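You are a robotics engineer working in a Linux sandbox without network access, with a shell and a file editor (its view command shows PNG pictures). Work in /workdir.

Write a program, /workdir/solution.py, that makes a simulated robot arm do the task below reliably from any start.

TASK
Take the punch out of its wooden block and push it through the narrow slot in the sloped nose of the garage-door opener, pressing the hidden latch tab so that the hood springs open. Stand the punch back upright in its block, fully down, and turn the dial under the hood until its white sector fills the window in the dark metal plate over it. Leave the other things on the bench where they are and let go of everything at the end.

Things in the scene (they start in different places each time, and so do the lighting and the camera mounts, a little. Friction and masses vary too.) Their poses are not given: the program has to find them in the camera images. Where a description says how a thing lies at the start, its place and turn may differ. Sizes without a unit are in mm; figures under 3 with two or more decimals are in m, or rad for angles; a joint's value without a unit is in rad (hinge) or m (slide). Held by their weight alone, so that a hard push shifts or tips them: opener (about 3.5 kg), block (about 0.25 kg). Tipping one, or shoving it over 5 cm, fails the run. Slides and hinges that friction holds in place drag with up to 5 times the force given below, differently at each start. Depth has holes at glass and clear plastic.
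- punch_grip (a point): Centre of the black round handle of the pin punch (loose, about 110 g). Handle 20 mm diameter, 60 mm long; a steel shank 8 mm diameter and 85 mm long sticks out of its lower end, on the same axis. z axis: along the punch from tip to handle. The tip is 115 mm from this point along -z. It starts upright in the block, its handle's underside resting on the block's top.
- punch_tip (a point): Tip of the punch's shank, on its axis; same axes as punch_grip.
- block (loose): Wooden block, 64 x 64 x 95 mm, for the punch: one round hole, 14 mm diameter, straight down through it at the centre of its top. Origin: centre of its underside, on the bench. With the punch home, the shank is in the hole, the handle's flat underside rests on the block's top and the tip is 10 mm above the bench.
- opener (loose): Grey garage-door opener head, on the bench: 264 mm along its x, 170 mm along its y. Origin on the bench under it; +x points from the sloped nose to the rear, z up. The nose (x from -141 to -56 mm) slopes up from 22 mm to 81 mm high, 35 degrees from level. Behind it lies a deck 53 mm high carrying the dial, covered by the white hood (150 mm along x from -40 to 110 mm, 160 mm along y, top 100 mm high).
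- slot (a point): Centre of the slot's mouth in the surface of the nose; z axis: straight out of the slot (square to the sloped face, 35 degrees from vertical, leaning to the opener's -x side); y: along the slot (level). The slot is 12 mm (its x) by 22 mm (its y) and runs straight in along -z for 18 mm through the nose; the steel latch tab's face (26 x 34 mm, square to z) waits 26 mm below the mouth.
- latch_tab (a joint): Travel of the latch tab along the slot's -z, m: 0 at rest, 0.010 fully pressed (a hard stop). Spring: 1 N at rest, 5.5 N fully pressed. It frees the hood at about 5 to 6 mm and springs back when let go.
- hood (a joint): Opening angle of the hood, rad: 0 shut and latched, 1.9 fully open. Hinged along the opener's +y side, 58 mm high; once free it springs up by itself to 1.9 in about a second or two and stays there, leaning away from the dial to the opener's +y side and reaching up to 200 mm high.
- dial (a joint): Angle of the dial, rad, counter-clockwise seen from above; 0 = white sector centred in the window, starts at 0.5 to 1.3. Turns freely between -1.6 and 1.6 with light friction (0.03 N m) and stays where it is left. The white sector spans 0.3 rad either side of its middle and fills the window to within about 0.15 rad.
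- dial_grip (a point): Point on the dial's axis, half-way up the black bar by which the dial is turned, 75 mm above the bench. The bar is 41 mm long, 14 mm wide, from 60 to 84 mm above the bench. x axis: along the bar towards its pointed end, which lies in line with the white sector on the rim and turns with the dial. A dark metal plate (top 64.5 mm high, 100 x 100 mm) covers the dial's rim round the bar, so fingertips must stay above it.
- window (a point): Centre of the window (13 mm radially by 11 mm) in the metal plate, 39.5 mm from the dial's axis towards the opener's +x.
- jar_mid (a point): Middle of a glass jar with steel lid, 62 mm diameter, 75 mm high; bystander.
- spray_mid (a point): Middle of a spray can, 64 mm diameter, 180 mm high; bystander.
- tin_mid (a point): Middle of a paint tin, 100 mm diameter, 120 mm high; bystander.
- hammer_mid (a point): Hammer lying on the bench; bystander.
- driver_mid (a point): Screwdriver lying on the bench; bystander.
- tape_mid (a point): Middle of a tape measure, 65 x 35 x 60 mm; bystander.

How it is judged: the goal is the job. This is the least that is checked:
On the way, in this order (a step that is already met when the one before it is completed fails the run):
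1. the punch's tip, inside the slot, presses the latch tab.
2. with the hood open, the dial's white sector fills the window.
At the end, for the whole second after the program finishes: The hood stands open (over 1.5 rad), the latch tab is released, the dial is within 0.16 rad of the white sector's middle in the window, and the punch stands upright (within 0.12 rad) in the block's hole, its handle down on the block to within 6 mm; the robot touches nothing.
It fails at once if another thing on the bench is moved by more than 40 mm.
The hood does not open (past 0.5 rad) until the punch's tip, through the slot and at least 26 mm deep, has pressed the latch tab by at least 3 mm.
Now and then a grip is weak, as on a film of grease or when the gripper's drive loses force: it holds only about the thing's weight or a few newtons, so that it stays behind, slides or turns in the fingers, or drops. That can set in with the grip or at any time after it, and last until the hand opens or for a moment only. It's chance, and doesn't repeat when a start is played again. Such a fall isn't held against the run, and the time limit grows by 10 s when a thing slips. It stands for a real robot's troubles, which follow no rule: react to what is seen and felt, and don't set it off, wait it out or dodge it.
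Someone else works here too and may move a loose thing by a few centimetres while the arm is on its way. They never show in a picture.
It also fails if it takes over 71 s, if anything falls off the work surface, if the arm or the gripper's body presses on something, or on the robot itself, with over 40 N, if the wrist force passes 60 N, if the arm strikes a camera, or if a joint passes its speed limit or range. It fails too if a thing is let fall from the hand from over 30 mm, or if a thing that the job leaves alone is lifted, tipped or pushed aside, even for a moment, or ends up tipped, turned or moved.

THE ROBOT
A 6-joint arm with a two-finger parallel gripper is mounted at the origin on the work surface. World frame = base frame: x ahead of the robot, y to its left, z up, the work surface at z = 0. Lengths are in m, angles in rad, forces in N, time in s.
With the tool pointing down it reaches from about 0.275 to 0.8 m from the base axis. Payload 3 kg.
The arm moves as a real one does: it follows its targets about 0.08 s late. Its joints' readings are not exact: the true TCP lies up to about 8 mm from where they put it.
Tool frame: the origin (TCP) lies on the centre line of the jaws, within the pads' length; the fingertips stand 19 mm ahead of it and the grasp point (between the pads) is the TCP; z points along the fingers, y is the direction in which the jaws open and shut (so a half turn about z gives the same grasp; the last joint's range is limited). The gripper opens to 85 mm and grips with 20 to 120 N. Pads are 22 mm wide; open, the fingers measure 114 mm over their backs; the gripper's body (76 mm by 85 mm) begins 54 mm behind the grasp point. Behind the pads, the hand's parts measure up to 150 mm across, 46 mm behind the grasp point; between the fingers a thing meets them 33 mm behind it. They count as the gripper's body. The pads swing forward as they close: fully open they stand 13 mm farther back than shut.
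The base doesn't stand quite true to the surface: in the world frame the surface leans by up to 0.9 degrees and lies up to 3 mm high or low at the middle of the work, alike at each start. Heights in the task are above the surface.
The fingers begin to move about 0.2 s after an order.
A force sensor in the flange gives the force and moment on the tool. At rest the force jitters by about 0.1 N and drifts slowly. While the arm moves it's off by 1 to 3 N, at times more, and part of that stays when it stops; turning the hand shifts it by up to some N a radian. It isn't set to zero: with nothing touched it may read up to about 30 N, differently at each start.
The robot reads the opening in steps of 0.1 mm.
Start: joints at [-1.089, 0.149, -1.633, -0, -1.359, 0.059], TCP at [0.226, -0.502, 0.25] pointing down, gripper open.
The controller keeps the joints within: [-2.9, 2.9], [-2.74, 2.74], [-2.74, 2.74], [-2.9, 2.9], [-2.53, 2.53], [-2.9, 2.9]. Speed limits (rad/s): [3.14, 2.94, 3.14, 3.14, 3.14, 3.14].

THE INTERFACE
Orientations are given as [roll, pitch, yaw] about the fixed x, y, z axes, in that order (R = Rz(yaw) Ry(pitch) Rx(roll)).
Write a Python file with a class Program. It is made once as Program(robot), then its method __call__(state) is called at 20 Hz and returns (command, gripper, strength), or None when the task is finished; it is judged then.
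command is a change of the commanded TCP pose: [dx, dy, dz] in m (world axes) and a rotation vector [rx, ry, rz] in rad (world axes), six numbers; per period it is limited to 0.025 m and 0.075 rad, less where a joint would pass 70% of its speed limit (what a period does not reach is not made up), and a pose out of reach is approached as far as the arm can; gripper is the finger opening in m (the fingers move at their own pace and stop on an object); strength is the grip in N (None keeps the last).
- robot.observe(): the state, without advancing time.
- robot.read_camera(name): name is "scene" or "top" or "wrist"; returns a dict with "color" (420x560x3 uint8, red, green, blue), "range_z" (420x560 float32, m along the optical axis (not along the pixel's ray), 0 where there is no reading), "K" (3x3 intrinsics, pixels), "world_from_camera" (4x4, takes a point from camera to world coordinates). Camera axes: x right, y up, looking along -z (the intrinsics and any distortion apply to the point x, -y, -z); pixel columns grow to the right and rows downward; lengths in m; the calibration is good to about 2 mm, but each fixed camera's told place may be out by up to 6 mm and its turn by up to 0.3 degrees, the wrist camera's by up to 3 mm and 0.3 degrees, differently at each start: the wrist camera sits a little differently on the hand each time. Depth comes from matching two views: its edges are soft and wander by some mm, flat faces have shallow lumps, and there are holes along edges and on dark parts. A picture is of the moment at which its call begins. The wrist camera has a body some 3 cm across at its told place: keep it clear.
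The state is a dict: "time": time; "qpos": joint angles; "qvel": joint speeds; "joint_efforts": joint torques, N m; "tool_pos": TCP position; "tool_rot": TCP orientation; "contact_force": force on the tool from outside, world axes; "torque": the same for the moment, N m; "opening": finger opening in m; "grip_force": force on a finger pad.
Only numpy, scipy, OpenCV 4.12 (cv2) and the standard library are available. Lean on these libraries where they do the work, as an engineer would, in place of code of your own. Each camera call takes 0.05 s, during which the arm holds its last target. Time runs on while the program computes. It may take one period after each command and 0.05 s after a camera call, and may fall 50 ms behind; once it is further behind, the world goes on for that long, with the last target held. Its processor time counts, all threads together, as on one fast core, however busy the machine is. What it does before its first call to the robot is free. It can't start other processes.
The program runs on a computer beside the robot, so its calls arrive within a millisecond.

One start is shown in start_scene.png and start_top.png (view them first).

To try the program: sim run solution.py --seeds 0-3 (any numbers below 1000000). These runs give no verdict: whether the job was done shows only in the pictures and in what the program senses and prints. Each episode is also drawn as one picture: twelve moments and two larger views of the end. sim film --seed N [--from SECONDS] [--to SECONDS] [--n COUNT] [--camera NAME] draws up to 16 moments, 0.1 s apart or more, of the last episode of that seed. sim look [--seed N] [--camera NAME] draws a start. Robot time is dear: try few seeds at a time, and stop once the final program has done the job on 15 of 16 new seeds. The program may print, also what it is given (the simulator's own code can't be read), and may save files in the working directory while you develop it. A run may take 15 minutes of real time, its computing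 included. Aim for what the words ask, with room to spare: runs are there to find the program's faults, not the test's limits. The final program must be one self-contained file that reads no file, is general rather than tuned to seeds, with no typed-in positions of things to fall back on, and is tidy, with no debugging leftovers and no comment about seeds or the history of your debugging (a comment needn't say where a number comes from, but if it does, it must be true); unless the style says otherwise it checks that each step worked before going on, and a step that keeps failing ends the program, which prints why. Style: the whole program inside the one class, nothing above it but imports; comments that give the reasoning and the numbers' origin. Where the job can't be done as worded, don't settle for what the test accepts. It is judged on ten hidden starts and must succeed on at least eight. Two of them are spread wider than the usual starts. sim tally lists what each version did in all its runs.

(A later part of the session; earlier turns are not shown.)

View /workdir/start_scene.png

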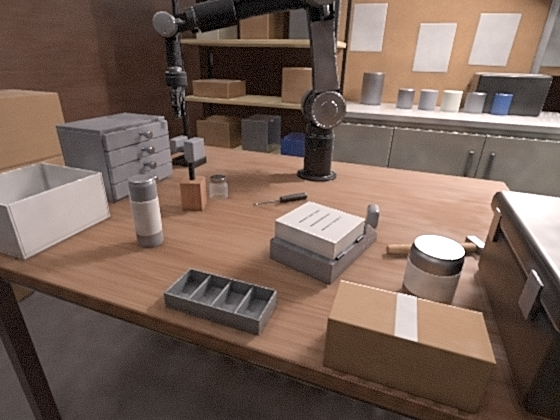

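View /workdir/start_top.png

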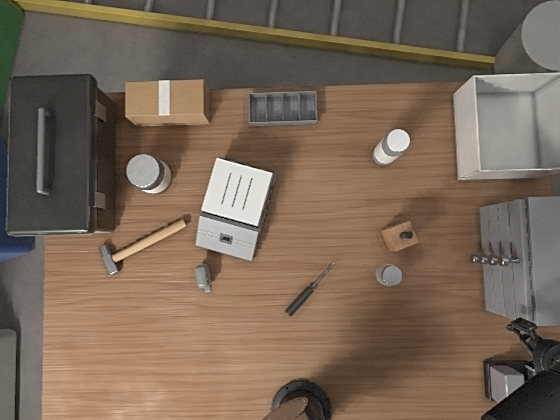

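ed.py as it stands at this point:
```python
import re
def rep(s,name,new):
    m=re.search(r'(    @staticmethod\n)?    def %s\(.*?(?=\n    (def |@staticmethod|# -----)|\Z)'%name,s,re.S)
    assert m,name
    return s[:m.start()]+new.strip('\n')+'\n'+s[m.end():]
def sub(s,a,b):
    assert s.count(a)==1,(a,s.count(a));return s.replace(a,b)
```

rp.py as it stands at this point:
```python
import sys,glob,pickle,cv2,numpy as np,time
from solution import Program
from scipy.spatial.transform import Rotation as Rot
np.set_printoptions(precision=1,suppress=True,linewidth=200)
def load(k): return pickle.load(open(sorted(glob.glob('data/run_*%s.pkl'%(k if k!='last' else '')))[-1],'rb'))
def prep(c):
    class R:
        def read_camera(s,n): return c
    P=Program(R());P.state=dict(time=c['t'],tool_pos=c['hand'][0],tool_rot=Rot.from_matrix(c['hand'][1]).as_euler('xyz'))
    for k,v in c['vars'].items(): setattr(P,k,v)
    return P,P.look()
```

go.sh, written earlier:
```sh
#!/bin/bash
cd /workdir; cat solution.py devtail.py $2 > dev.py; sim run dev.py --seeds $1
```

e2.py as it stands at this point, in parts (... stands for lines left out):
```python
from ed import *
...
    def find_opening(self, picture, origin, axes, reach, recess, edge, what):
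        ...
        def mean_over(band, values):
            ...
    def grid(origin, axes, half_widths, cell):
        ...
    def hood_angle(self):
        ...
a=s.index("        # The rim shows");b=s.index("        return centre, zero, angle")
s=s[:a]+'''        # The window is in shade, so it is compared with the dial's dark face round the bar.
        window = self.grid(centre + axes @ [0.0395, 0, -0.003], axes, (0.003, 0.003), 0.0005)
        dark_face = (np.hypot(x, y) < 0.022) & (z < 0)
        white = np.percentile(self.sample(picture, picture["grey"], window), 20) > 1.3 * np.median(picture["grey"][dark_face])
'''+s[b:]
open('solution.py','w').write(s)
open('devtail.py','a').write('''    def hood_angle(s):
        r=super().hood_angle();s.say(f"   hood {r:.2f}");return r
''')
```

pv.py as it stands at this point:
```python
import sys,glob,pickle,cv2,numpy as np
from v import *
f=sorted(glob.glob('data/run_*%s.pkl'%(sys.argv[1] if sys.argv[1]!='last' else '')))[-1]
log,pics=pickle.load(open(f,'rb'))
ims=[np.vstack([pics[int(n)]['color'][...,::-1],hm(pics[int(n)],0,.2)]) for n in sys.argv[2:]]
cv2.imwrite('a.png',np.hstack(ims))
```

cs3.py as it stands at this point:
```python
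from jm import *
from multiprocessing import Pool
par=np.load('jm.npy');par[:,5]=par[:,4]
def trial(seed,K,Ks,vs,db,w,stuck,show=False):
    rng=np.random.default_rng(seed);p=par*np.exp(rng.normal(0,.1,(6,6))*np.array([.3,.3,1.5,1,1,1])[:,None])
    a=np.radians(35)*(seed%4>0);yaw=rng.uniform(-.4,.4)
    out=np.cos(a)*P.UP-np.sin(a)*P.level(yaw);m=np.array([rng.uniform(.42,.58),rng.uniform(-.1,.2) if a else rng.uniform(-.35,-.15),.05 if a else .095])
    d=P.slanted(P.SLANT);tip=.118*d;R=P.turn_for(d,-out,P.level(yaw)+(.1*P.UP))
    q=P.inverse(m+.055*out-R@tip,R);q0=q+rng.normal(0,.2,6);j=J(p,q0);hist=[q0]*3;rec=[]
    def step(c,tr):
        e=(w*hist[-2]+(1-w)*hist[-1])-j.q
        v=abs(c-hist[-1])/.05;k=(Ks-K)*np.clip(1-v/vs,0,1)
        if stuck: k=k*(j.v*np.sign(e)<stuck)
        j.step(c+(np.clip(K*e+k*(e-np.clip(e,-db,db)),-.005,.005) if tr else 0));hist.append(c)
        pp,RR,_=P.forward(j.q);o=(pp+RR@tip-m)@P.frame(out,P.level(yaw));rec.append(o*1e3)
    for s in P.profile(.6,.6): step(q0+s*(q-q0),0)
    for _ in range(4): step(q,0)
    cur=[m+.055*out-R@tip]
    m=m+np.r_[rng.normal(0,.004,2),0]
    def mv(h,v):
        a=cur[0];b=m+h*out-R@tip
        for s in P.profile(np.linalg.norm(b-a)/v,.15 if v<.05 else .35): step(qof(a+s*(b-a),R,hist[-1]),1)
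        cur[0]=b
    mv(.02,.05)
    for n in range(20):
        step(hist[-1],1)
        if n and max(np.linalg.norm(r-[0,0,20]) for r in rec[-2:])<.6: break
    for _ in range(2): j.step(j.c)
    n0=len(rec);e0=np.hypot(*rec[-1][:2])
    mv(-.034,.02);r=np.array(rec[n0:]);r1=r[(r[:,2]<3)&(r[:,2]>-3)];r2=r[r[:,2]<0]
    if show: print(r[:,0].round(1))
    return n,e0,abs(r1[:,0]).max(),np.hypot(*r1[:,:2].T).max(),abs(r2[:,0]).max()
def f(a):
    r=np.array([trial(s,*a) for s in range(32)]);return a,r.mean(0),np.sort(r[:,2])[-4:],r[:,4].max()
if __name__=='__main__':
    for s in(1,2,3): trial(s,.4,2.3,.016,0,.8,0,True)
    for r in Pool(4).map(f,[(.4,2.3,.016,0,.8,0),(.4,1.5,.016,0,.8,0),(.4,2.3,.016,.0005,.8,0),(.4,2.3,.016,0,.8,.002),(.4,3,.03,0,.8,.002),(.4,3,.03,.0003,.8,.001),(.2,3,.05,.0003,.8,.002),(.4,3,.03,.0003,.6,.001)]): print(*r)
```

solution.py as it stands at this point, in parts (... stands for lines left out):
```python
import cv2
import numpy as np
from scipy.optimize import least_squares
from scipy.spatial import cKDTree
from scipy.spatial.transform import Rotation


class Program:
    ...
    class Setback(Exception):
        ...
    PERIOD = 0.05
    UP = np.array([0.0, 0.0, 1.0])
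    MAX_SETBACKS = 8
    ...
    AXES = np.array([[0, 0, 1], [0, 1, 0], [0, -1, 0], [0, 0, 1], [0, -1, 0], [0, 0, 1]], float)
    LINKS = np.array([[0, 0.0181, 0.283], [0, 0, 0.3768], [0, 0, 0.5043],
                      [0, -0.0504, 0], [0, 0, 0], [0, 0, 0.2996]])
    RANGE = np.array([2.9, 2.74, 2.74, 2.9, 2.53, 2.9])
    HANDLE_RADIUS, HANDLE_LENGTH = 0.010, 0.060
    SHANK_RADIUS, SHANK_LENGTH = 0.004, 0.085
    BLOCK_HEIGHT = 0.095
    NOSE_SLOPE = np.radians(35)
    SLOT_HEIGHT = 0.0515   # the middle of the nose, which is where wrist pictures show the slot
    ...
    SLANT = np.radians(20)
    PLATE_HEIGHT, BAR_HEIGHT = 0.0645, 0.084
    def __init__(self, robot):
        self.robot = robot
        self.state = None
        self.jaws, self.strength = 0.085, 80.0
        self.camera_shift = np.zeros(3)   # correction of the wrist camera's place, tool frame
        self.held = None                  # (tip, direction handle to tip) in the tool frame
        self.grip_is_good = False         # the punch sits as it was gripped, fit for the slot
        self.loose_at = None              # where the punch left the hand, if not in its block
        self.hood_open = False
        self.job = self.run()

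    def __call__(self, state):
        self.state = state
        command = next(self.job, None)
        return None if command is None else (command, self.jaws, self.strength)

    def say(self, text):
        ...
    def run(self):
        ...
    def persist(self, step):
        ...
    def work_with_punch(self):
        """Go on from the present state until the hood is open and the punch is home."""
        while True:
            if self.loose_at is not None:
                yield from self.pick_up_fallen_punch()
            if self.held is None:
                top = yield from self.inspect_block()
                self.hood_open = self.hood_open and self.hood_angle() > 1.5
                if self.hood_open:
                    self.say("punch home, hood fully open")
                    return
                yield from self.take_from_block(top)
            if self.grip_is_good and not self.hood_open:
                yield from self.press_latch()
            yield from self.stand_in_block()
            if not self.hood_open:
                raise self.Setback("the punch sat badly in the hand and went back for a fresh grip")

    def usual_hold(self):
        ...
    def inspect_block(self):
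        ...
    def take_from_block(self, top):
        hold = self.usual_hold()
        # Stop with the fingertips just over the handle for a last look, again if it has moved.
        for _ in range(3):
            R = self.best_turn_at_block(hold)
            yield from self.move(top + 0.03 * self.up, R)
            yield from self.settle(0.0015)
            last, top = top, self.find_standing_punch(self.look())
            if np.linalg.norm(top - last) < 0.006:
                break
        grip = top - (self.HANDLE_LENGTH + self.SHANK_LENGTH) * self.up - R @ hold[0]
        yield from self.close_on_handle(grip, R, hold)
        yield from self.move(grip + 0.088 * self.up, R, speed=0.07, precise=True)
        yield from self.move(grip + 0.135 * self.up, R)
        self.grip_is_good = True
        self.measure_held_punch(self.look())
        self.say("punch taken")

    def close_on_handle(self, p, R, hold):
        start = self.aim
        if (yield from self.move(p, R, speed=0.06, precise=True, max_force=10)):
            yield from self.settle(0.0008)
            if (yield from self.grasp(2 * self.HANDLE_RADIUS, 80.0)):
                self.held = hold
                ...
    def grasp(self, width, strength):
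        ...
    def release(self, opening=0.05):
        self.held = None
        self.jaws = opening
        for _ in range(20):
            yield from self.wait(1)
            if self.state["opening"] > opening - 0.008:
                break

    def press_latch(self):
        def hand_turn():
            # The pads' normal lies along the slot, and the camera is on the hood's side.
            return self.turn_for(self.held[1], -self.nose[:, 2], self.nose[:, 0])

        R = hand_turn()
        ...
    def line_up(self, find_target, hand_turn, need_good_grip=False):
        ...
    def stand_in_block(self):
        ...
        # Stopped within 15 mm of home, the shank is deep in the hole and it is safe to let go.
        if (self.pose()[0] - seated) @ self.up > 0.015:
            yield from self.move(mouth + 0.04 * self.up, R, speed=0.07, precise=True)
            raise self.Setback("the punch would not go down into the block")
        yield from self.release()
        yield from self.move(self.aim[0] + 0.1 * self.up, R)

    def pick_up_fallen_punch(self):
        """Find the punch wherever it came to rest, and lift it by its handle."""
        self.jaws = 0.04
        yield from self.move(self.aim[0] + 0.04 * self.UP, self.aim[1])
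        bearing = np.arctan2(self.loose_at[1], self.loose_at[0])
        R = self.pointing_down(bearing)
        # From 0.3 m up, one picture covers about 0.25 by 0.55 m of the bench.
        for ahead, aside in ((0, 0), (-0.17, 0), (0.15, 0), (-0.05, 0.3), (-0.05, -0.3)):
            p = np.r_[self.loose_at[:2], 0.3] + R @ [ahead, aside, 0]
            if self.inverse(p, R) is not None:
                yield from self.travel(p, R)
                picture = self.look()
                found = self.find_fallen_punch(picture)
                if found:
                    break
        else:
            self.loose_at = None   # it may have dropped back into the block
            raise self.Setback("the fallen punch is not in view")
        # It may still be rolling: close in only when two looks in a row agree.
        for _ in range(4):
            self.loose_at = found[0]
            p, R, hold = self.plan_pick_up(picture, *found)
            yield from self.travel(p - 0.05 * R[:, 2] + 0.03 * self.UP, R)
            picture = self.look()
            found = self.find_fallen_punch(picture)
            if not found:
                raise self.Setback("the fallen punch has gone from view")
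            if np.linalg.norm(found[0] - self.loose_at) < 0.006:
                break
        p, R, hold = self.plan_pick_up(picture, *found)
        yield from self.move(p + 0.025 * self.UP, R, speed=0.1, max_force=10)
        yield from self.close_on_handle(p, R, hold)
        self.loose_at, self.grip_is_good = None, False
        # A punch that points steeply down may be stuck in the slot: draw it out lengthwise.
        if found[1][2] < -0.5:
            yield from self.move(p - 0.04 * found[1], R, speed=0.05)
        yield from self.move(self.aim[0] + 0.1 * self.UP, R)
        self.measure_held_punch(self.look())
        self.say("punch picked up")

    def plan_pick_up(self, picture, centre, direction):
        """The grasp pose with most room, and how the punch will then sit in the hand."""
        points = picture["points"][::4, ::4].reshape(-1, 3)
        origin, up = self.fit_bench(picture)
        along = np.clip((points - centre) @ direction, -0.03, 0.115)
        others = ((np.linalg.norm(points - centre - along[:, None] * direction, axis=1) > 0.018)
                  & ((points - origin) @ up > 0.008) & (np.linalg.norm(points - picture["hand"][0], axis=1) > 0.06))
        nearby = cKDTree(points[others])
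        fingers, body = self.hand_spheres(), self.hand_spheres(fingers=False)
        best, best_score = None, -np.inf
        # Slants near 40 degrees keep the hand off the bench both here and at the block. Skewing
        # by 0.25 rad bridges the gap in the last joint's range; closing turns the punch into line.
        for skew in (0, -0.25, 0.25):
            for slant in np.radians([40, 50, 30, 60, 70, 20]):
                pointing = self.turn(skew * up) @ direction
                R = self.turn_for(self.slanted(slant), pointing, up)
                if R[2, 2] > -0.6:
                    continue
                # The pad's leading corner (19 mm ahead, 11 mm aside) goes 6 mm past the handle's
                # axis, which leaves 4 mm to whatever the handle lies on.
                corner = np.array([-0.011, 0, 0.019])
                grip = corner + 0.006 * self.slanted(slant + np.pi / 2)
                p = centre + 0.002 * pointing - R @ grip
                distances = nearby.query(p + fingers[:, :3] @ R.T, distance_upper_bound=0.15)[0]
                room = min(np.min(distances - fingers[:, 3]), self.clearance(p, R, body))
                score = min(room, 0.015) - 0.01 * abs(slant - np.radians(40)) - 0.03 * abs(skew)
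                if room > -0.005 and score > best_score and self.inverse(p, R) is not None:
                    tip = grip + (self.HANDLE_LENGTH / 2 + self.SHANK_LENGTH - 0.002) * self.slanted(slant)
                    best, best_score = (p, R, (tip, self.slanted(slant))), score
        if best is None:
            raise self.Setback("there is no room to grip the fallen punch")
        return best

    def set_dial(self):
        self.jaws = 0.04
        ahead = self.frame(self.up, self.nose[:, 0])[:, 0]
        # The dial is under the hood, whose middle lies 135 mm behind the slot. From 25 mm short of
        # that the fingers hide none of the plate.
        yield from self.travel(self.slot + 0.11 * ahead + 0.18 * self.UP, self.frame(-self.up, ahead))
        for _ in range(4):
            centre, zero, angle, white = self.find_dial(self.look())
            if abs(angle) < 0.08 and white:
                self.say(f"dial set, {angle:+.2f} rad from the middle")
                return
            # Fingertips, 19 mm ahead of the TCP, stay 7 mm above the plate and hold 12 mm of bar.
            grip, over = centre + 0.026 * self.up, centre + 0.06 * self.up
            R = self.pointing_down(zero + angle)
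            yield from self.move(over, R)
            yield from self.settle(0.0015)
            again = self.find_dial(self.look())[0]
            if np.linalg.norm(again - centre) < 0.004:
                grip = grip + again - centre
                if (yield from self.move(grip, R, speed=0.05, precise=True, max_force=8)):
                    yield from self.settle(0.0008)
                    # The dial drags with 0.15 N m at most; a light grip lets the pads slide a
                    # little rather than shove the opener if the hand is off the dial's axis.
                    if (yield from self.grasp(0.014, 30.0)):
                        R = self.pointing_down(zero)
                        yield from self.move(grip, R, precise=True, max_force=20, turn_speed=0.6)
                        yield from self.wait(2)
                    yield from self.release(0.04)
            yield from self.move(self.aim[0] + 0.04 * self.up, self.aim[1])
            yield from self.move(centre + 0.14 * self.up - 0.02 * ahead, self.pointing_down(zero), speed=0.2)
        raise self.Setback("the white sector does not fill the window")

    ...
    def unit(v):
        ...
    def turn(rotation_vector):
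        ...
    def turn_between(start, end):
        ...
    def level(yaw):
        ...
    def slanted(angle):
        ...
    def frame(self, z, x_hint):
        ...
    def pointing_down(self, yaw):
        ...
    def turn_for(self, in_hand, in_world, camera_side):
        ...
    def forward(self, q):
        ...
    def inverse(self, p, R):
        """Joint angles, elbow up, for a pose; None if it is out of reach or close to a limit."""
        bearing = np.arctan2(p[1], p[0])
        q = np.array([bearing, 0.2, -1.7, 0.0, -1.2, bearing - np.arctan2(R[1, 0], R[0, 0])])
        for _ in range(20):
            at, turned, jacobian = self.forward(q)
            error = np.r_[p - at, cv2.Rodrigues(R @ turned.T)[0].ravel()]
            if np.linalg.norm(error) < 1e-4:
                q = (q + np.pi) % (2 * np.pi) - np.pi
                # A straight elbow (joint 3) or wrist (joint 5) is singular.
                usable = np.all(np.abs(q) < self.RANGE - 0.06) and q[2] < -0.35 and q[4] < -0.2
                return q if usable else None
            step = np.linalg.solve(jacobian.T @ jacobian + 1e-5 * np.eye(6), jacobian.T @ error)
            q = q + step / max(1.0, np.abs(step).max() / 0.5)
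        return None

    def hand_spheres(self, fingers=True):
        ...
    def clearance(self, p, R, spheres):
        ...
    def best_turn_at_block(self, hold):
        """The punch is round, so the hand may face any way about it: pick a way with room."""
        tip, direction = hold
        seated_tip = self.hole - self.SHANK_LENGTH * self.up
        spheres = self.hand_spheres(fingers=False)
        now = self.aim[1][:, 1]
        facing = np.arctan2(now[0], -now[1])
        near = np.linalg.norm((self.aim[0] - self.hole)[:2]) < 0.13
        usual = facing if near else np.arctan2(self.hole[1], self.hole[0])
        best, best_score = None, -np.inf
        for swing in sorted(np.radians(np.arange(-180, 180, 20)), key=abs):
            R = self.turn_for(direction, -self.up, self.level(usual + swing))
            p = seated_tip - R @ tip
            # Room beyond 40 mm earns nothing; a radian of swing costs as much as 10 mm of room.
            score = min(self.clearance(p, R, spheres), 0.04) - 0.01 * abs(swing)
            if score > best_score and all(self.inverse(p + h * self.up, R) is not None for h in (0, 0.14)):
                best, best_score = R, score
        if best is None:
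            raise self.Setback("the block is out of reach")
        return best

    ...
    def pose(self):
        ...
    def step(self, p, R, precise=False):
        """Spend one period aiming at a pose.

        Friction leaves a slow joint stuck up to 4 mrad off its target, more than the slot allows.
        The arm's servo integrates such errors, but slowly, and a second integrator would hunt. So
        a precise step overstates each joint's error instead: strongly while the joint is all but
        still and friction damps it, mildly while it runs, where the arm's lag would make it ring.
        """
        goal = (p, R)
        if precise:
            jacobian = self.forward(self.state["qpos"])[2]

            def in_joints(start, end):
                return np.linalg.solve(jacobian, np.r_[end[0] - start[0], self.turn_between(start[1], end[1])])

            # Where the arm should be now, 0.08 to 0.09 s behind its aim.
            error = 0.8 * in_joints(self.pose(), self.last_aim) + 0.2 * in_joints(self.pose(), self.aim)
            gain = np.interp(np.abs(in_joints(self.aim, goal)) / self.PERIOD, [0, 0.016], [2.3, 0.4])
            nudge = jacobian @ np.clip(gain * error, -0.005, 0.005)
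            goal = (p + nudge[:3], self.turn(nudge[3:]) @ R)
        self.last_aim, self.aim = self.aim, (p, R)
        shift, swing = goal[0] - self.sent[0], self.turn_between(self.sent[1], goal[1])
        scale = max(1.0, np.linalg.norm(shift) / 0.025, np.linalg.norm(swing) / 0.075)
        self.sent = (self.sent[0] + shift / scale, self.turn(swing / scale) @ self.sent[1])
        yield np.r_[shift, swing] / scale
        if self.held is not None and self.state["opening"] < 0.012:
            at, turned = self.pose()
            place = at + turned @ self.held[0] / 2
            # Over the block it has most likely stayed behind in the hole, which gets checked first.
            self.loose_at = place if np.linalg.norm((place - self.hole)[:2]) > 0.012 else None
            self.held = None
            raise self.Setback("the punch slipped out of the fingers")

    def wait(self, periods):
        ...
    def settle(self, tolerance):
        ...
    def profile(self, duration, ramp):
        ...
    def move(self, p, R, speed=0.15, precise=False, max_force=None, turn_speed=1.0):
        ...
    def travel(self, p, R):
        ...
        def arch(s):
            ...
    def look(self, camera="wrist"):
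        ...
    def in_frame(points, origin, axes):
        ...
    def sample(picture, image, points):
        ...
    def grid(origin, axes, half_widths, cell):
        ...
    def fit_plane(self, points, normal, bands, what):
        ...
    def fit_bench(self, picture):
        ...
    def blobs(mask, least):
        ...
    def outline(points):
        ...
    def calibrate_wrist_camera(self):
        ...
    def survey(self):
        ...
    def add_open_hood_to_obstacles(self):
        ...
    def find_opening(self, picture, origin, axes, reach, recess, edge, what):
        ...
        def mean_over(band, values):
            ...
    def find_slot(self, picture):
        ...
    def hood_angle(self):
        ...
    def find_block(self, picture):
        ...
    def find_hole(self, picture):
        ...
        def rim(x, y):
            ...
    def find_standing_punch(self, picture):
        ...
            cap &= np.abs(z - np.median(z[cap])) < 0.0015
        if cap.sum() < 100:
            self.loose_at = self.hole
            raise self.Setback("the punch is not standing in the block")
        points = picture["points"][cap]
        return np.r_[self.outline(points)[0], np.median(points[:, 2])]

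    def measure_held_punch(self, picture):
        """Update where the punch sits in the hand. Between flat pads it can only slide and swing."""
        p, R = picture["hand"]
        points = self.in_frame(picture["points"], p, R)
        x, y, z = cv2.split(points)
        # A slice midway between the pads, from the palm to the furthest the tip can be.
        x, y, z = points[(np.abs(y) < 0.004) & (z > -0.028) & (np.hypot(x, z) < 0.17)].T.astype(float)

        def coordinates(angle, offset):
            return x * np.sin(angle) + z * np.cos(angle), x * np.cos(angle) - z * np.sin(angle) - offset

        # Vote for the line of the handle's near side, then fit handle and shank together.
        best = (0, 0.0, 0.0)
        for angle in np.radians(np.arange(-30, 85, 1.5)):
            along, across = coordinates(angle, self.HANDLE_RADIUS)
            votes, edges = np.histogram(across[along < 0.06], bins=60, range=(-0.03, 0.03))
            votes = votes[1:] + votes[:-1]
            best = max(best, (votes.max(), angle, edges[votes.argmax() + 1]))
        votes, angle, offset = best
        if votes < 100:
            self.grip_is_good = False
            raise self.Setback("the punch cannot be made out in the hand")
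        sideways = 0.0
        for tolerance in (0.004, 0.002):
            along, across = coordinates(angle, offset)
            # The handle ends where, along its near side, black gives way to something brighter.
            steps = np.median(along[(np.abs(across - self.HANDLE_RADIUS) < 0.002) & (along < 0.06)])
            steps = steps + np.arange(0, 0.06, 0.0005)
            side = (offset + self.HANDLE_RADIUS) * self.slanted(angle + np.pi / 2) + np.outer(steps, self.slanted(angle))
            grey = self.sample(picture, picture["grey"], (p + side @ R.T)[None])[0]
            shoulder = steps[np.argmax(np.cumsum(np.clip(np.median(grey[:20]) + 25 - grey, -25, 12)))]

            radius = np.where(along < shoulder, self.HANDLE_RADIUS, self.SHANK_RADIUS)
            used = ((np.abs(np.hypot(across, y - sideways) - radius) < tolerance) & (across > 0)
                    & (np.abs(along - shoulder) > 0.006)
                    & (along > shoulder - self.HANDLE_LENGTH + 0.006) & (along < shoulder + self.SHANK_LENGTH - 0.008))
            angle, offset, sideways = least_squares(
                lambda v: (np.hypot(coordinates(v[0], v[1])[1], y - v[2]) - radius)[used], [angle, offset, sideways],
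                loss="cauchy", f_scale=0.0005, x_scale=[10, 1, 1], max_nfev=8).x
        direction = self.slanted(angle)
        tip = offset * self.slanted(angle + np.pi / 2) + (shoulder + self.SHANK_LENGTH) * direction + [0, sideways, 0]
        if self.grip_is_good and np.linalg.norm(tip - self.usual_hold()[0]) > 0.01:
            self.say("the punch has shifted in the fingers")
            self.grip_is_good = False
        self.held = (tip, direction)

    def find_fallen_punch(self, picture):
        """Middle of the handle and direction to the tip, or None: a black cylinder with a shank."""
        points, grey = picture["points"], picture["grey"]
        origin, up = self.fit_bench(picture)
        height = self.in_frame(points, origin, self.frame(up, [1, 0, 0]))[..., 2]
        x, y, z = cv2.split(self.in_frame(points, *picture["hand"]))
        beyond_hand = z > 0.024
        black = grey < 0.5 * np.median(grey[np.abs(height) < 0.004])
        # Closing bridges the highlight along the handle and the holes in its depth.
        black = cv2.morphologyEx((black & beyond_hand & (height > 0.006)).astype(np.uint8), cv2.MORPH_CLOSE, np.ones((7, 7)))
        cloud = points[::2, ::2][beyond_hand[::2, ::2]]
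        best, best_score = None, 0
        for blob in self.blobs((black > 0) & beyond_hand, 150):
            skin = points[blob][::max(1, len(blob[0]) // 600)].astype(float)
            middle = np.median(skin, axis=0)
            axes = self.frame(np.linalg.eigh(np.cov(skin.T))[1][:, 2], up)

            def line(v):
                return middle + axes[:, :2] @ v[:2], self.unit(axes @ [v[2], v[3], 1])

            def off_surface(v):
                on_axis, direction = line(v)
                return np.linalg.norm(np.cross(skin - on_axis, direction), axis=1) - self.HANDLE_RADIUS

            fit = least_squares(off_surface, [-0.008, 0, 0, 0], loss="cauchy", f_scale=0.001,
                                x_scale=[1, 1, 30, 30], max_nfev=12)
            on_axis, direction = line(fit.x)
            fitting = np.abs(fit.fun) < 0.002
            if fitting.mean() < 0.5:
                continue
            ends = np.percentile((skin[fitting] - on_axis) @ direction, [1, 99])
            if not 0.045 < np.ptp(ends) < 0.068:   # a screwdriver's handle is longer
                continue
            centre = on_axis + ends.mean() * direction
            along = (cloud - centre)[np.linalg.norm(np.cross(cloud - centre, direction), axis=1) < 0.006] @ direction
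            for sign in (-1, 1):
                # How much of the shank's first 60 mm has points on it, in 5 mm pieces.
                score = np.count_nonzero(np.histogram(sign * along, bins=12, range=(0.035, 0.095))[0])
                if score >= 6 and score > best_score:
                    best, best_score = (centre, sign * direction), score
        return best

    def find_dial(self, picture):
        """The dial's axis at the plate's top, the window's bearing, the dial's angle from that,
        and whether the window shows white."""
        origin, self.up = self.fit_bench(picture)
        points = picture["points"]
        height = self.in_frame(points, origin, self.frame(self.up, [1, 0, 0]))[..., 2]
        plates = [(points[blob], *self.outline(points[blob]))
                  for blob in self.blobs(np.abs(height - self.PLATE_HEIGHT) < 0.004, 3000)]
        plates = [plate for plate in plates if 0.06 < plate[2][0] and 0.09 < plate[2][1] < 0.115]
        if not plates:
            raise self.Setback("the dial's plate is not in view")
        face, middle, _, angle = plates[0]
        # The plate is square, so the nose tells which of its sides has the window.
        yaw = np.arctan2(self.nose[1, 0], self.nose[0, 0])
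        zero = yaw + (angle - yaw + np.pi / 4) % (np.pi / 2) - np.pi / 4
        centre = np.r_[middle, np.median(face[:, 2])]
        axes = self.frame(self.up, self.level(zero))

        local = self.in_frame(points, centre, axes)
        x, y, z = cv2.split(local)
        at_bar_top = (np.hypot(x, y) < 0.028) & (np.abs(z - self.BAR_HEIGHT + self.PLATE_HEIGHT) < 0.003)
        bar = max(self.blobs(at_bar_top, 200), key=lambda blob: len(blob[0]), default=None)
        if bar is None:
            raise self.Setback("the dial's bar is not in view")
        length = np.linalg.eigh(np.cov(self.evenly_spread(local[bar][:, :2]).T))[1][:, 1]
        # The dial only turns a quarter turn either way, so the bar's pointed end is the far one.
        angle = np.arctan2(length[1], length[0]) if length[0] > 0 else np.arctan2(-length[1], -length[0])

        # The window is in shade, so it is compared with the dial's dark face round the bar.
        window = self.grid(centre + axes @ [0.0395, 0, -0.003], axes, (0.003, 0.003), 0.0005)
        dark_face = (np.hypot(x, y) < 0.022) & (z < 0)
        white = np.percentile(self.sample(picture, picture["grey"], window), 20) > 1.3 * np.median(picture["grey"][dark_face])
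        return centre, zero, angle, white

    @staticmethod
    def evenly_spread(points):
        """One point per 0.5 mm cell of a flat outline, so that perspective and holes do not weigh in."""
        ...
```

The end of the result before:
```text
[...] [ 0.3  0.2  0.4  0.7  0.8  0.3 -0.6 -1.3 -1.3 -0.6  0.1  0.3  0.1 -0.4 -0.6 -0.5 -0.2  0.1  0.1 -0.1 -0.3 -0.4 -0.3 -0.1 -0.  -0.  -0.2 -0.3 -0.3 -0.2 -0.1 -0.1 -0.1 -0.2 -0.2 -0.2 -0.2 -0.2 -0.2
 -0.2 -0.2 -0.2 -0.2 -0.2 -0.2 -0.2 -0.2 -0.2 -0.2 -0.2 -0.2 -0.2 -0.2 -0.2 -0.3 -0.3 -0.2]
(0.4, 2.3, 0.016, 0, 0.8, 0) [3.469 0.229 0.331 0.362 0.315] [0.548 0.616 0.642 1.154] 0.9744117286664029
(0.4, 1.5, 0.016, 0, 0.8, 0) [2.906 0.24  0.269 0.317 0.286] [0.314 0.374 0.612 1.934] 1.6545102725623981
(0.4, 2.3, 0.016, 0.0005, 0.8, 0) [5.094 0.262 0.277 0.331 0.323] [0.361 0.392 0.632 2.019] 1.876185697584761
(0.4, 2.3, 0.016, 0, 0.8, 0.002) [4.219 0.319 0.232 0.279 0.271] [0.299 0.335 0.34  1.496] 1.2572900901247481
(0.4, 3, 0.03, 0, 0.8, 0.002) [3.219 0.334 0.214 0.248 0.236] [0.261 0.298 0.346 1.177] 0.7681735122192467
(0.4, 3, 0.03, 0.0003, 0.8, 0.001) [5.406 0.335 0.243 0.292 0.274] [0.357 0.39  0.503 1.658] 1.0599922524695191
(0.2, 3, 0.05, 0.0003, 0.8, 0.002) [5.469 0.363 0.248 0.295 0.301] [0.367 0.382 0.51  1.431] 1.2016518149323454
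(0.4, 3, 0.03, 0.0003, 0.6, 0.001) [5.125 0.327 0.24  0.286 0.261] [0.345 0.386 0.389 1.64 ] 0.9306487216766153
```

```bash
cd /workdir; sed -i 's/k=k\*(j.v\*np.sign(e)<stuck)/k=k*(abs(j.v)<stuck)/; s/    for s in(1,2,3).*//; s/Pool(4).map(f,\[.*\]): print/Pool(4).map(f,[(.4,3,.03,0,.8,.002),(.4,2.5,1,0,.8,.002),(.4,2.5,.03,0,.8,.002),(.4,3,1,0,.8,.002)]): print/' cs3.py; python3 cs3.py
cat > e3.py <<'E'
from ed import *
s=open('solution.py').read()
s=sub(s,"gain = np.interp(np.abs(in_joints(self.aim, goal)) / self.PERIOD, [0, 0.016], [2.3, 0.4])","""wanted_speed = np.abs(in_joints(self.aim, goal)) / self.PERIOD
            stuck = np.abs(self.state["qvel"]) < 0.0025
            gain = np.where(stuck, np.interp(wanted_speed, [0, 0.03], [2.6, 0.4]), 0.4)""")
s=sub(s,"""strongly while the joint is all but
        still and friction damps it, mildly while it runs, where the arm's lag would make it ring.""","""strongly while a slow joint is
        stuck, mildly once it runs, where the arm's lag would make a high gain ring.""")
s=sub(s,'''    def measure_held_punch(self, picture):
        """Update where the punch sits in the hand. Between flat pads it can only slide and swing."""
''','''    def measure_held_punch(self, picture):
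        """Update where the punch sits in the hand."""
        hold = self.punch_between_pads(picture)
        if self.grip_is_good and (hold is None or np.linalg.norm(hold[0] - self.usual_hold()[0]) > 0.01):
            self.say("the punch has shifted in the fingers")
            self.grip_is_good = False
        if hold is None:
            raise self.Setback("the punch cannot be made out in the hand")
        self.held = hold

    def punch_between_pads(self, picture):
        """Tip and direction in the tool frame, or None. Between flat pads it only slides and swings."""
''')
s=sub(s,'''            self.grip_is_good = False
            raise self.Setback("the punch cannot be made out in the hand")
        sideways''','''            return None
        sideways''')
a=s.index("            # The handle ends where");b=s.index("            radius = np.where(along < shoulder")
s=s[:a]+'''            on_handle = (np.abs(across - self.HANDLE_RADIUS) < 0.002) & (along < 0.08)
            if on_handle.sum() < 50:
                return None
            # Depth tells roughly where the handle ends; the step up from black tells exactly.
            on_handle &= along < np.median(along[on_handle]) + 0.045
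            steps = np.percentile(along[on_handle], 99) + np.arange(-0.006, 0.008, 0.0005)
            side = (offset + self.HANDLE_RADIUS) * self.slanted(angle + np.pi / 2) + np.outer(steps, self.slanted(angle))
            grey = self.sample(picture, picture["grey"], (p + side @ R.T)[None])[0]
            shoulder = steps[2 + np.argmax(grey[4:] - grey[:-4])]

'''+s[b:]
a=s.index("        if self.grip_is_good and np.linalg.norm(tip");b=s.index("    def find_fallen_punch")
s=s[:a]+"        return tip, direction\n\n"+s[b:]
s=rep(s,'close_on_handle','''
    def close_on_handle(self, p, R, hold, check_first=False):
        start = self.aim
        ready = yield from self.move(p, R, speed=0.06, precise=True, max_force=10)
        if ready:
            yield from self.settle(0.0008)
        if ready and check_first:
            seen = self.punch_between_pads(self.look())
            ready = seen is not None and np.linalg.norm(seen[0] - hold[0]) < 0.008
        if ready:
            if (yield from self.grasp(2 * self.HANDLE_RADIUS, 80.0)):
                self.held = hold
                return
            yield from self.release()
        yield from self.move(*start)
        raise self.Setback("the grip on the handle is not firm" if ready else "the handle is not between the fingers")
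''')
s=sub(s,"        yield from self.close_on_handle(grip, R, hold)\n","        # Closing on a handle that was moved at the last moment could tip the block.\n        yield from self.close_on_handle(grip, R, hold, check_first=True)\n")
open('solution.py','w').write(s)
open('devtail.py','a').write('''    def punch_between_pads(s,p):
        r=super().punch_between_pads(p)
        if s.held is None: s.say(f"   #{len(s.pics)-1} between {r and r[0]*1e3}")
        return r
''')
E
python3 e3.py; python3 - <<'E'
from rp import *
for f in sorted(glob.glob('data/run_*')):
    log,pics=pickle.load(open(f,'rb'));o=[]
    for c in pics:
        if c['vars']['held'] is not None and c['world_from_camera'][2,3]<1:
            P,p=prep(c);o.append(P.punch_between_pads(p)[0]*1e3)
    print(f,len(o),np.mean(o,0),np.ptp(o,axis=0))
E
cat > f1.py <<'E'
def _fault(s,r,names):
    if 'press_latch' in names and 'travel' in names and not hasattr(s,'t0'): s.t0=s.state['time']
    if hasattr(s,'t0') and 0.5<s.state['time']-s.t0<0.75: return r[0],0.026,r[2]
    return r
Program.FAULT=_fault
E
./go.sh 6 f1.py
```

```text
(0.4, 3, 0.03, 0, 0.8, 0.002) [4.312 0.34  0.224 0.259 0.235] [0.342 0.349 0.388 1.182] 0.7412050011577197
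(0.4, 2.5, 1, 0, 0.8, 0.002) [5.219 0.327 0.214 0.247 0.239] [0.314 0.336 0.429 1.191] 0.770105535307113
(0.4, 2.5, 0.03, 0, 0.8, 0.002) [5.312 0.328 0.23  0.265 0.261] [0.329 0.333 0.441 1.484] 1.0424790259569285
(0.4, 3, 1, 0, 0.8, 0.002) [4.469 0.326 0.199 0.235 0.239] [0.269 0.341 0.344 0.706] 0.6630265146380845
data/run_217346132.pkl 26 [ 37.7  -0.2 113.8] [1.2 0.4 0.8]
data/run_218121482.pkl 7 [ 39.2  -0.2 109.7] [0.4 0.2 1.3]
data/run_218121634.pkl 6 [ 39.2  -0.1 109.7] [0.3 0.2 0.9]
data/run_218388705.pkl 9 [ 39.   -0.1 109.6] [0.7 0.2 1. ]
data/run_218388981.pkl 6 [ 39.3   0.2 109.8] [0.7 0.4 0.7]
data/run_218389056.pkl 6 [ 39.6  -0.1 110. ] [0.3 0.2 0.8]
data/run_218389078.pkl 6 [ 39.5  -0.1 109.8] [0.2 0.2 1. ]
seed 6: ran (50.15 s)
  peaks (forces smoothed over 0.04 s; joint_speed as a share of its limit): {'wrist_N': 11.74, 'joint_speed': 0.39}
  printed:
      2.0 s     #2 top [ 529.8 -165.   163.4] rel [ 0.1  0.5 59.6]
      2.8 s     #3 top [ 530.4 -164.6  163.5] rel [ 1.7  0.3 59.7]
      4.2 s     #4 between [ 40.    0.2 116.4]
      7.2 s     #5 held [ 38.3  -0.1 110.7] 19.9
      7.2 s  punch taken
      8.2 s  setback: the punch slipped out of the fingers
      9.8 s     #6 fallen (array([520.4, 111.5,  31.5]), array([ -2.7, -58.8,  80.8]))
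      9.8 s  setback: there is no room to grip the fallen punch
     11.5 s     #7 fallen None
     12.8 s     #8 fallen None
     14.4 s     #9 fallen (array([553.2, 176.2,  62.9]), array([99.9, -3.3,  0.4]))
     16.8 s     #10 fallen None
     16.8 s  setback: the fallen punch has gone from view
     19.6 s     #11 fallen None
     20.9 s     #12 fallen None
     22.6 s     #13 fallen None
     24.4 s     #14 fallen None
     26.9 s     #15 fallen None
     26.9 s  setback: the fallen punch is not in view
     29.4 s  setback: the punch is not standing in the block
     31.1 s     #17 fallen None
     32.4 s     #18 fallen None
     34.0 s     #19 fallen None
     35.9 s     #20 fallen None
     38.3 s     #21 fallen None
     38.3 s  setback: the fallen punch is not in view
     40.0 s  setback: the punch is not standing in the block
     41.6 s     #23 fallen None
     42.9 s     #24 fallen None
     44.5 s     #25 fallen None
     46.4 s     #26 fallen None
     48.8 s     #27 fallen None
     48.8 s  giving up: the fallen punch is not in view
    id 218645656 maxcpu 0.25 shift [-0.9 -1.6  0. ]
seed 6 drawn, picture: /workdir/pics/film_18_6.png
1 run
```

```bash
cd /workdir; python3 pv.py last 6 9 10; sim film --seed 6 --from 7.6 --to 10.6 --n 12 --camera top
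```

View /workdir/a.png

View /workdir/pics/film_18_6.png

```text
picture: /workdir/pics/part_0_6.png
```

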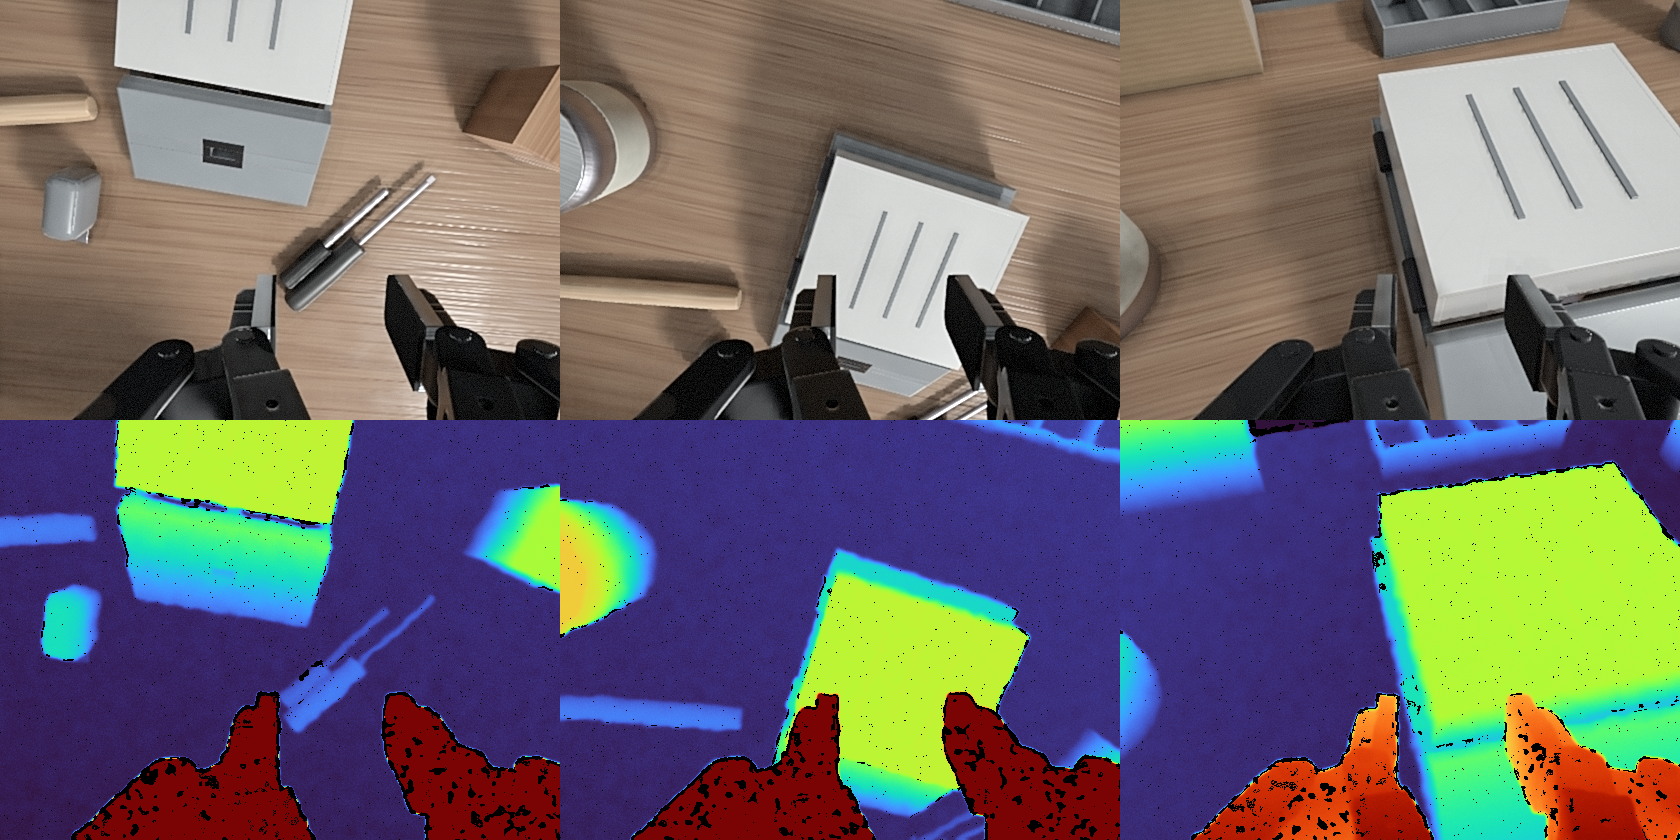

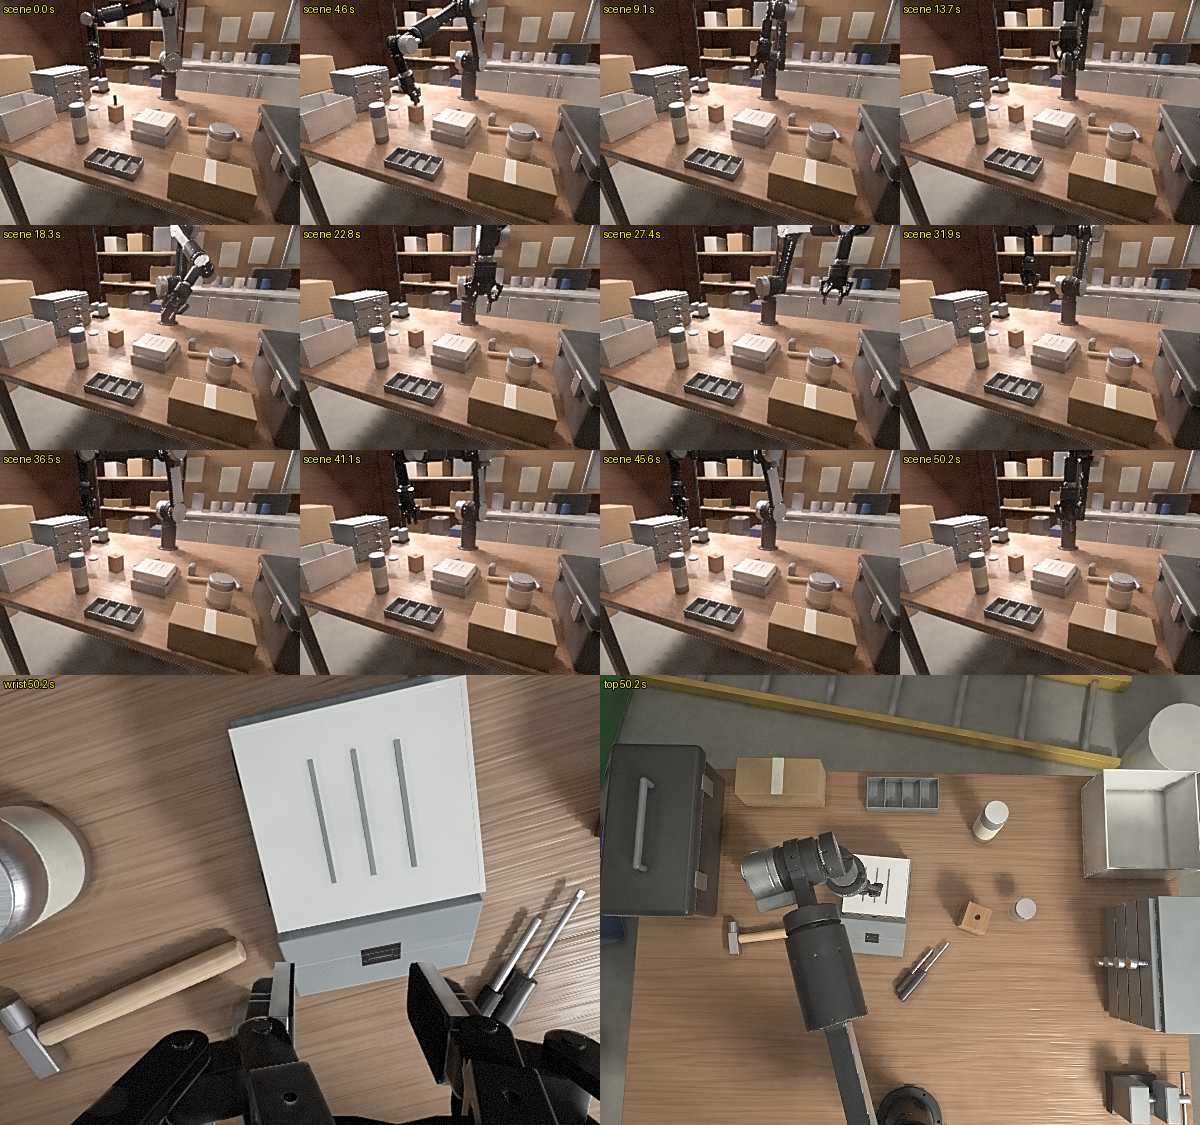

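```bash
cd /workdir; cat > e4.py <<'E'
from ed import *
s=open('solution.py').read()
s=sub(s,'''            wanted_speed = np.abs(in_joints(self.aim, goal)) / self.PERIOD
            stuck = np.abs(self.state["qvel"]) < 0.0025
            gain = np.where(stuck, np.interp(wanted_speed, [0, 0.03], [2.6, 0.4]), 0.4)''','''            gain = np.where(np.abs(self.state["qvel"]) < 0.0025, 2.8, 0.4)''')
s=sub(s,"while a slow joint is","while the joint is")
s=sub(s,"np.linalg.norm(seen[0] - hold[0]) < 0.008","np.linalg.norm(np.cross(seen[0], seen[1])) < 0.006")
s=rep(s,'find_fallen_punch','''
    def find_fallen_punch(self, picture):
        """Middle of the handle and direction to the tip, or None.

        Stepping one radius in from the surface gathers a black handle's pixels on its axis, even
        where it touches another dark thing. Each line found that way is then tried as the punch.
        """
        points, grey = picture["points"], picture["grey"]
        origin, up = self.fit_bench(picture)
        height = self.in_frame(points, origin, self.frame(up, [1, 0, 0]))[..., 2]
        beyond_hand = self.in_frame(points, *picture["hand"])[..., 2] > 0.024
        rows, columns = np.nonzero((beyond_hand & (height > 0.008)
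                                    & (grey < 0.75 * np.median(grey[np.abs(height) < 0.004])))[2:-2, 2:-2])
        normals = np.cross(points[rows + 4, columns + 2] - points[rows, columns + 2],
                           points[rows + 2, columns + 4] - points[rows + 2, columns])
        skin = points[rows + 2, columns + 2].astype(float)
        cores = skin - self.HANDLE_RADIUS * normals / np.linalg.norm(normals, axis=1, keepdims=True)
        skin, cores = (a[np.isfinite(cores[:, 0])] for a in (skin, cores))
        if len(cores) < 100:
            return None
        # Flat things spread their cores thin; keep the most crowded ones.
        _, cell, counts = np.unique(np.round(cores / 0.003), axis=0, return_inverse=True, return_counts=True)
        crowd = counts[cell.ravel()].astype(float)
        for _ in range(15):
            seed = cores[crowd.argmax()]
            near = np.flatnonzero(np.linalg.norm(cores - seed, axis=1) < 0.04)
            offsets = cores[near] - seed
            ways = offsets[np.linalg.norm(offsets, axis=1) > 0.015]
            crowd[near[np.linalg.norm(offsets, axis=1) < 0.01]] = 0
            if len(ways) < 30:
                continue
            ways = ways[::1 + len(ways) // 150]
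            ways = ways / np.linalg.norm(ways, axis=1, keepdims=True)
            on_line = np.sum(offsets ** 2, axis=1) - (ways @ offsets.T) ** 2 < 0.003 ** 2
            pick = on_line.sum(axis=1).argmax()
            members, axes = near[on_line[pick]], self.frame(ways[pick], up + [1e-6, 0, 0])
            crowd[members] = 0
            if len(members) < 40:
                continue

            def line(v):
                return seed + axes[:, :2] @ v[:2], self.unit(axes @ [v[2], v[3], 1])

            def off_surface(v):
                on_axis, direction = line(v)
                return np.linalg.norm(np.cross(skin[members] - on_axis, direction), axis=1) - self.HANDLE_RADIUS

            fit = least_squares(off_surface, np.zeros(4), x_scale=[1, 1, 30, 30], max_nfev=6)
            found = self.match_punch_profile(picture, *line(fit.x))
            if found:
                return found
        return None

    def match_punch_profile(self, picture, on_axis, direction):
        """Handle's middle and direction to the tip, if the thickness along this line is a punch's."""
        steps = np.arange(-0.16, 0.16, 0.002)
        for way in (direction, -direction):
            axes = self.frame(way, picture["world_from_camera"][:3, 3] - on_axis)
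            rise = self.in_frame(picture["points"], on_axis, axes)[..., 0]
            # How far the surface stands out towards the camera: on the line, and 10 mm either side.
            lanes = np.array([[0.004, -0.01], [0.004, 0.01], [0.007, -0.002], [0.007, 0], [0.007, 0.002]])
            seen = self.sample(picture, rise, on_axis + (lanes @ axes[:, :2].T)[:, None] + np.outer(steps, way))
            ridge = np.fmax.reduce(seen[2:])
            thick = np.abs(ridge - self.HANDLE_RADIUS) < 0.003
            thin = (np.abs(ridge - self.SHANK_RADIUS) < 0.003) & (np.fmax(seen[0], seen[1]) < ridge - 0.003)
            # With the shoulder at sample i: 30 samples of handle, none behind those (a
            # screwdriver's handle is longer), and 30 of shank, whose tip may be out of sight.
            handle, behind, shank = (np.array([mask[i + a:i + b].mean() for i in range(75, 115)])
                                     for mask, a, b in ((thick, -30, 0), (thick, -40, -33), (thin, 0, 30)))
            best = np.argmax(handle + shank)
            if handle[best] > 0.6 and behind[best] < 0.4 and shank[best] > 0.5:
                return on_axis + (steps[75 + best] - self.HANDLE_LENGTH / 2) * way, way
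        return None
''')
s=sub(s,"        self.jaws = 0.04\n        yield from self.move(self.aim[0] + 0.04","        self.jaws = 0.034\n        yield from self.move(self.aim[0] + 0.04")
s=sub(s,'''        # From 0.3 m up, one picture covers about 0.25 by 0.55 m of the bench.
        for ahead, aside in ((0, 0), (-0.17, 0), (0.15, 0), (-0.05, 0.3), (-0.05, -0.3)):''','''        # From 0.3 m up, one picture covers about 0.25 by 0.55 m of the bench.
        for ahead, aside in ((-0.04, 0), (-0.2, 0), (0.12, 0), (-0.08, 0.3), (-0.08, -0.3)):''')
a=s.index("        for skew in (0,");b=s.index("        if best is None:\n            raise self.Setback(\"there is no room")
s=s[:a]+'''        # Gripping nearer one end of the handle may get round a neighbour.
        for skew, slant, shift in product((0, -0.25, 0.25), np.radians([40, 50, 30, 60, 70, 20]), (0.002, 0.014, -0.014)):
            pointing = self.turn(skew * up) @ direction
            R = self.turn_for(self.slanted(slant), pointing, up)
            # The pad's leading corner (19 mm ahead, 11 mm aside) goes 7 mm past the handle's axis,
            # less the 1 to 2 mm that the pad hangs back until it closes.
            grip = np.array([-0.011, 0, 0.019]) + 0.007 * self.slanted(slant + np.pi / 2)
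            p = centre + shift * pointing - R @ grip
            distances = nearby.query(p + fingers[:, :3] @ R.T, distance_upper_bound=0.15)[0]
            room = min(np.min(distances - fingers[:, 3]), self.clearance(p, R, body))
            score = min(room, 0.01) - 0.01 * abs(slant - np.radians(40)) - 0.03 * abs(skew) - 0.2 * abs(shift)
            if R[2, 2] < -0.6 and room > -0.004 and score > best_score and self.inverse(p, R) is not None:
                tip = grip + (self.HANDLE_LENGTH / 2 + self.SHANK_LENGTH - shift) * self.slanted(slant)
                best, best_score = (p, R, (tip, self.slanted(slant))), score
'''+s[b:]
s=sub(s,"import cv2\n","from itertools import product\n\nimport cv2\n")
open('solution.py','w').write(s)
E
python3 e4.py; cat > an4.py <<'E'
from rp import *
log,pics=load(sys.argv[1])
for i,c in enumerate(pics):
    if c['who'] in('pick_up_fallen_punch',):
        P,p=prep(c);t=time.time();r=P.find_fallen_punch(p);print(i,r and (r[0]*1e3,r[1]*100),round(time.time()-t,2))
E
python3 an4.py last
sed -i 's/0.5<s.state\[.time.\]-s.t0<0.75/s.TD<s.state["time"]-s.t0<s.TD+.25/' f1.py; echo "Program.TD=0.3" >> f1.py; ./go.sh 5 f1.py
```

```text
6 (array([356.2,  18.9,  14.5]), array([ 74.2, -67. ,   3. ])) 0.07
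7 None 0.3
8 (array([356.4,  16.2,  14.5]), array([ 77.7, -62.9,  -0.8])) 0.07
9 None 0.29
10 None 0.26
11 None 0.26
12 (array([356. ,  17.4,  13.9]), array([ 73.1, -68.3,   0.2])) 0.06
13 None 0.3
14 (array([358.4,  19.4,  15.6]), array([ 77.9, -62.6,   2.1])) 0.06
15 None 0.29
17 None 0.24
18 (array([359.5,  17.3,  14.8]), array([ 78.9, -61.3,   3.2])) 0.08
19 None 0.27
20 None 0.55
21 (array([363.2, -12.5,  19.6]), array([ 75.7, -65. ,  -7.4])) 0.04
23 None 0.23
24 (array([361.6,  14.5,  14.9]), array([ 77.2, -63.6,   1.5])) 0.09
25 None 0.27
26 None 0.53
27 (array([362.3, -12.3,  19.8]), array([ 76. , -64.3,  -8.9])) 0.07
seed 5: ran (55.65 s)
  peaks (forces smoothed over 0.04 s; joint_speed as a share of its limit): {'wrist_N': 23.82, 'joint_speed': 0.43}
  printed:
      1.5 s     #2 top [ 404.1 -342.6  161.3] rel [ 0.2  0.6 59.5]
      2.2 s     #3 top [ 404.8 -342.6  161.4] rel [ 0.6  1.  59.6]
      3.8 s     #4 between [ 38.2   0.3 110.9]
      6.7 s     #5 held [ 39.1   0.3 110.4] 20.1
      6.7 s  punch taken
      7.6 s  setback: the punch slipped out of the fingers
      9.2 s     #6 fallen (array([489. , -93.7,  14.4]), array([-11.4, -99.3,   4.2]))
     11.7 s     #7 fallen (array([489.2, -93.3,  13.6]), array([-10.7, -99.4,   1.3]))
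     15.2 s     #8 held [86.5 -0.5 44.6] 71.3
     15.2 s  punch picked up
     17.9 s     #9 held [87.4 -0.5 44.8] 71.4
     17.9 s     hole [ 402.9 -342.3  101.2] rel [-65.4 -62.6  51.3]
     22.4 s  setback: the punch would not go down into the block
     23.4 s     #10 held [86.5 -0.3 44.7] 71.3
     23.4 s     hole [ 402.8 -342.3  101. ] rel [-72.  -59.2  51.7]
     27.6 s  setback: the punch would not go down into the block
     28.6 s     #11 held [86.9 -0.4 45.1] 71.2
     28.6 s     hole [ 402.7 -342.3  101.2] rel [-70.3 -58.5  50.6]
     32.9 s  setback: the punch would not go down into the block
     33.9 s     #12 held [86.7 -0.4 44.9] 71.3
     33.9 s     hole [ 402.7 -342.1  101.1] rel [-70.6 -58.9  51.5]
     38.2 s  setback: the punch would not go down into the block
     39.1 s     #13 held [87.1 -0.4 44.7] 71.4
     39.1 s     hole [ 402.7 -342.2  101. ] rel [-71.1 -59.   51. ]
     43.6 s  setback: the punch would not go down into the block
     44.5 s     #14 held [87.3 -0.5 45. ] 71.3
     44.5 s     hole [ 402.8 -342.3  101.2] rel [-71.  -58.7  50.7]
     49.0 s  setback: the punch would not go down into the block
     50.0 s     #15 held [87.  -0.5 44.3] 71.6
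     50.0 s     hole [ 402.9 -342.2  101.1] rel [-72.1 -59.6  51.5]
     54.4 s  giving up: the punch would not go down into the block
    id 218895921 maxcpu 0.19 shift [-2.9 -1.3  0. ]
seed 5 drawn, picture: /workdir/pics/film_19_5.png
1 run
```

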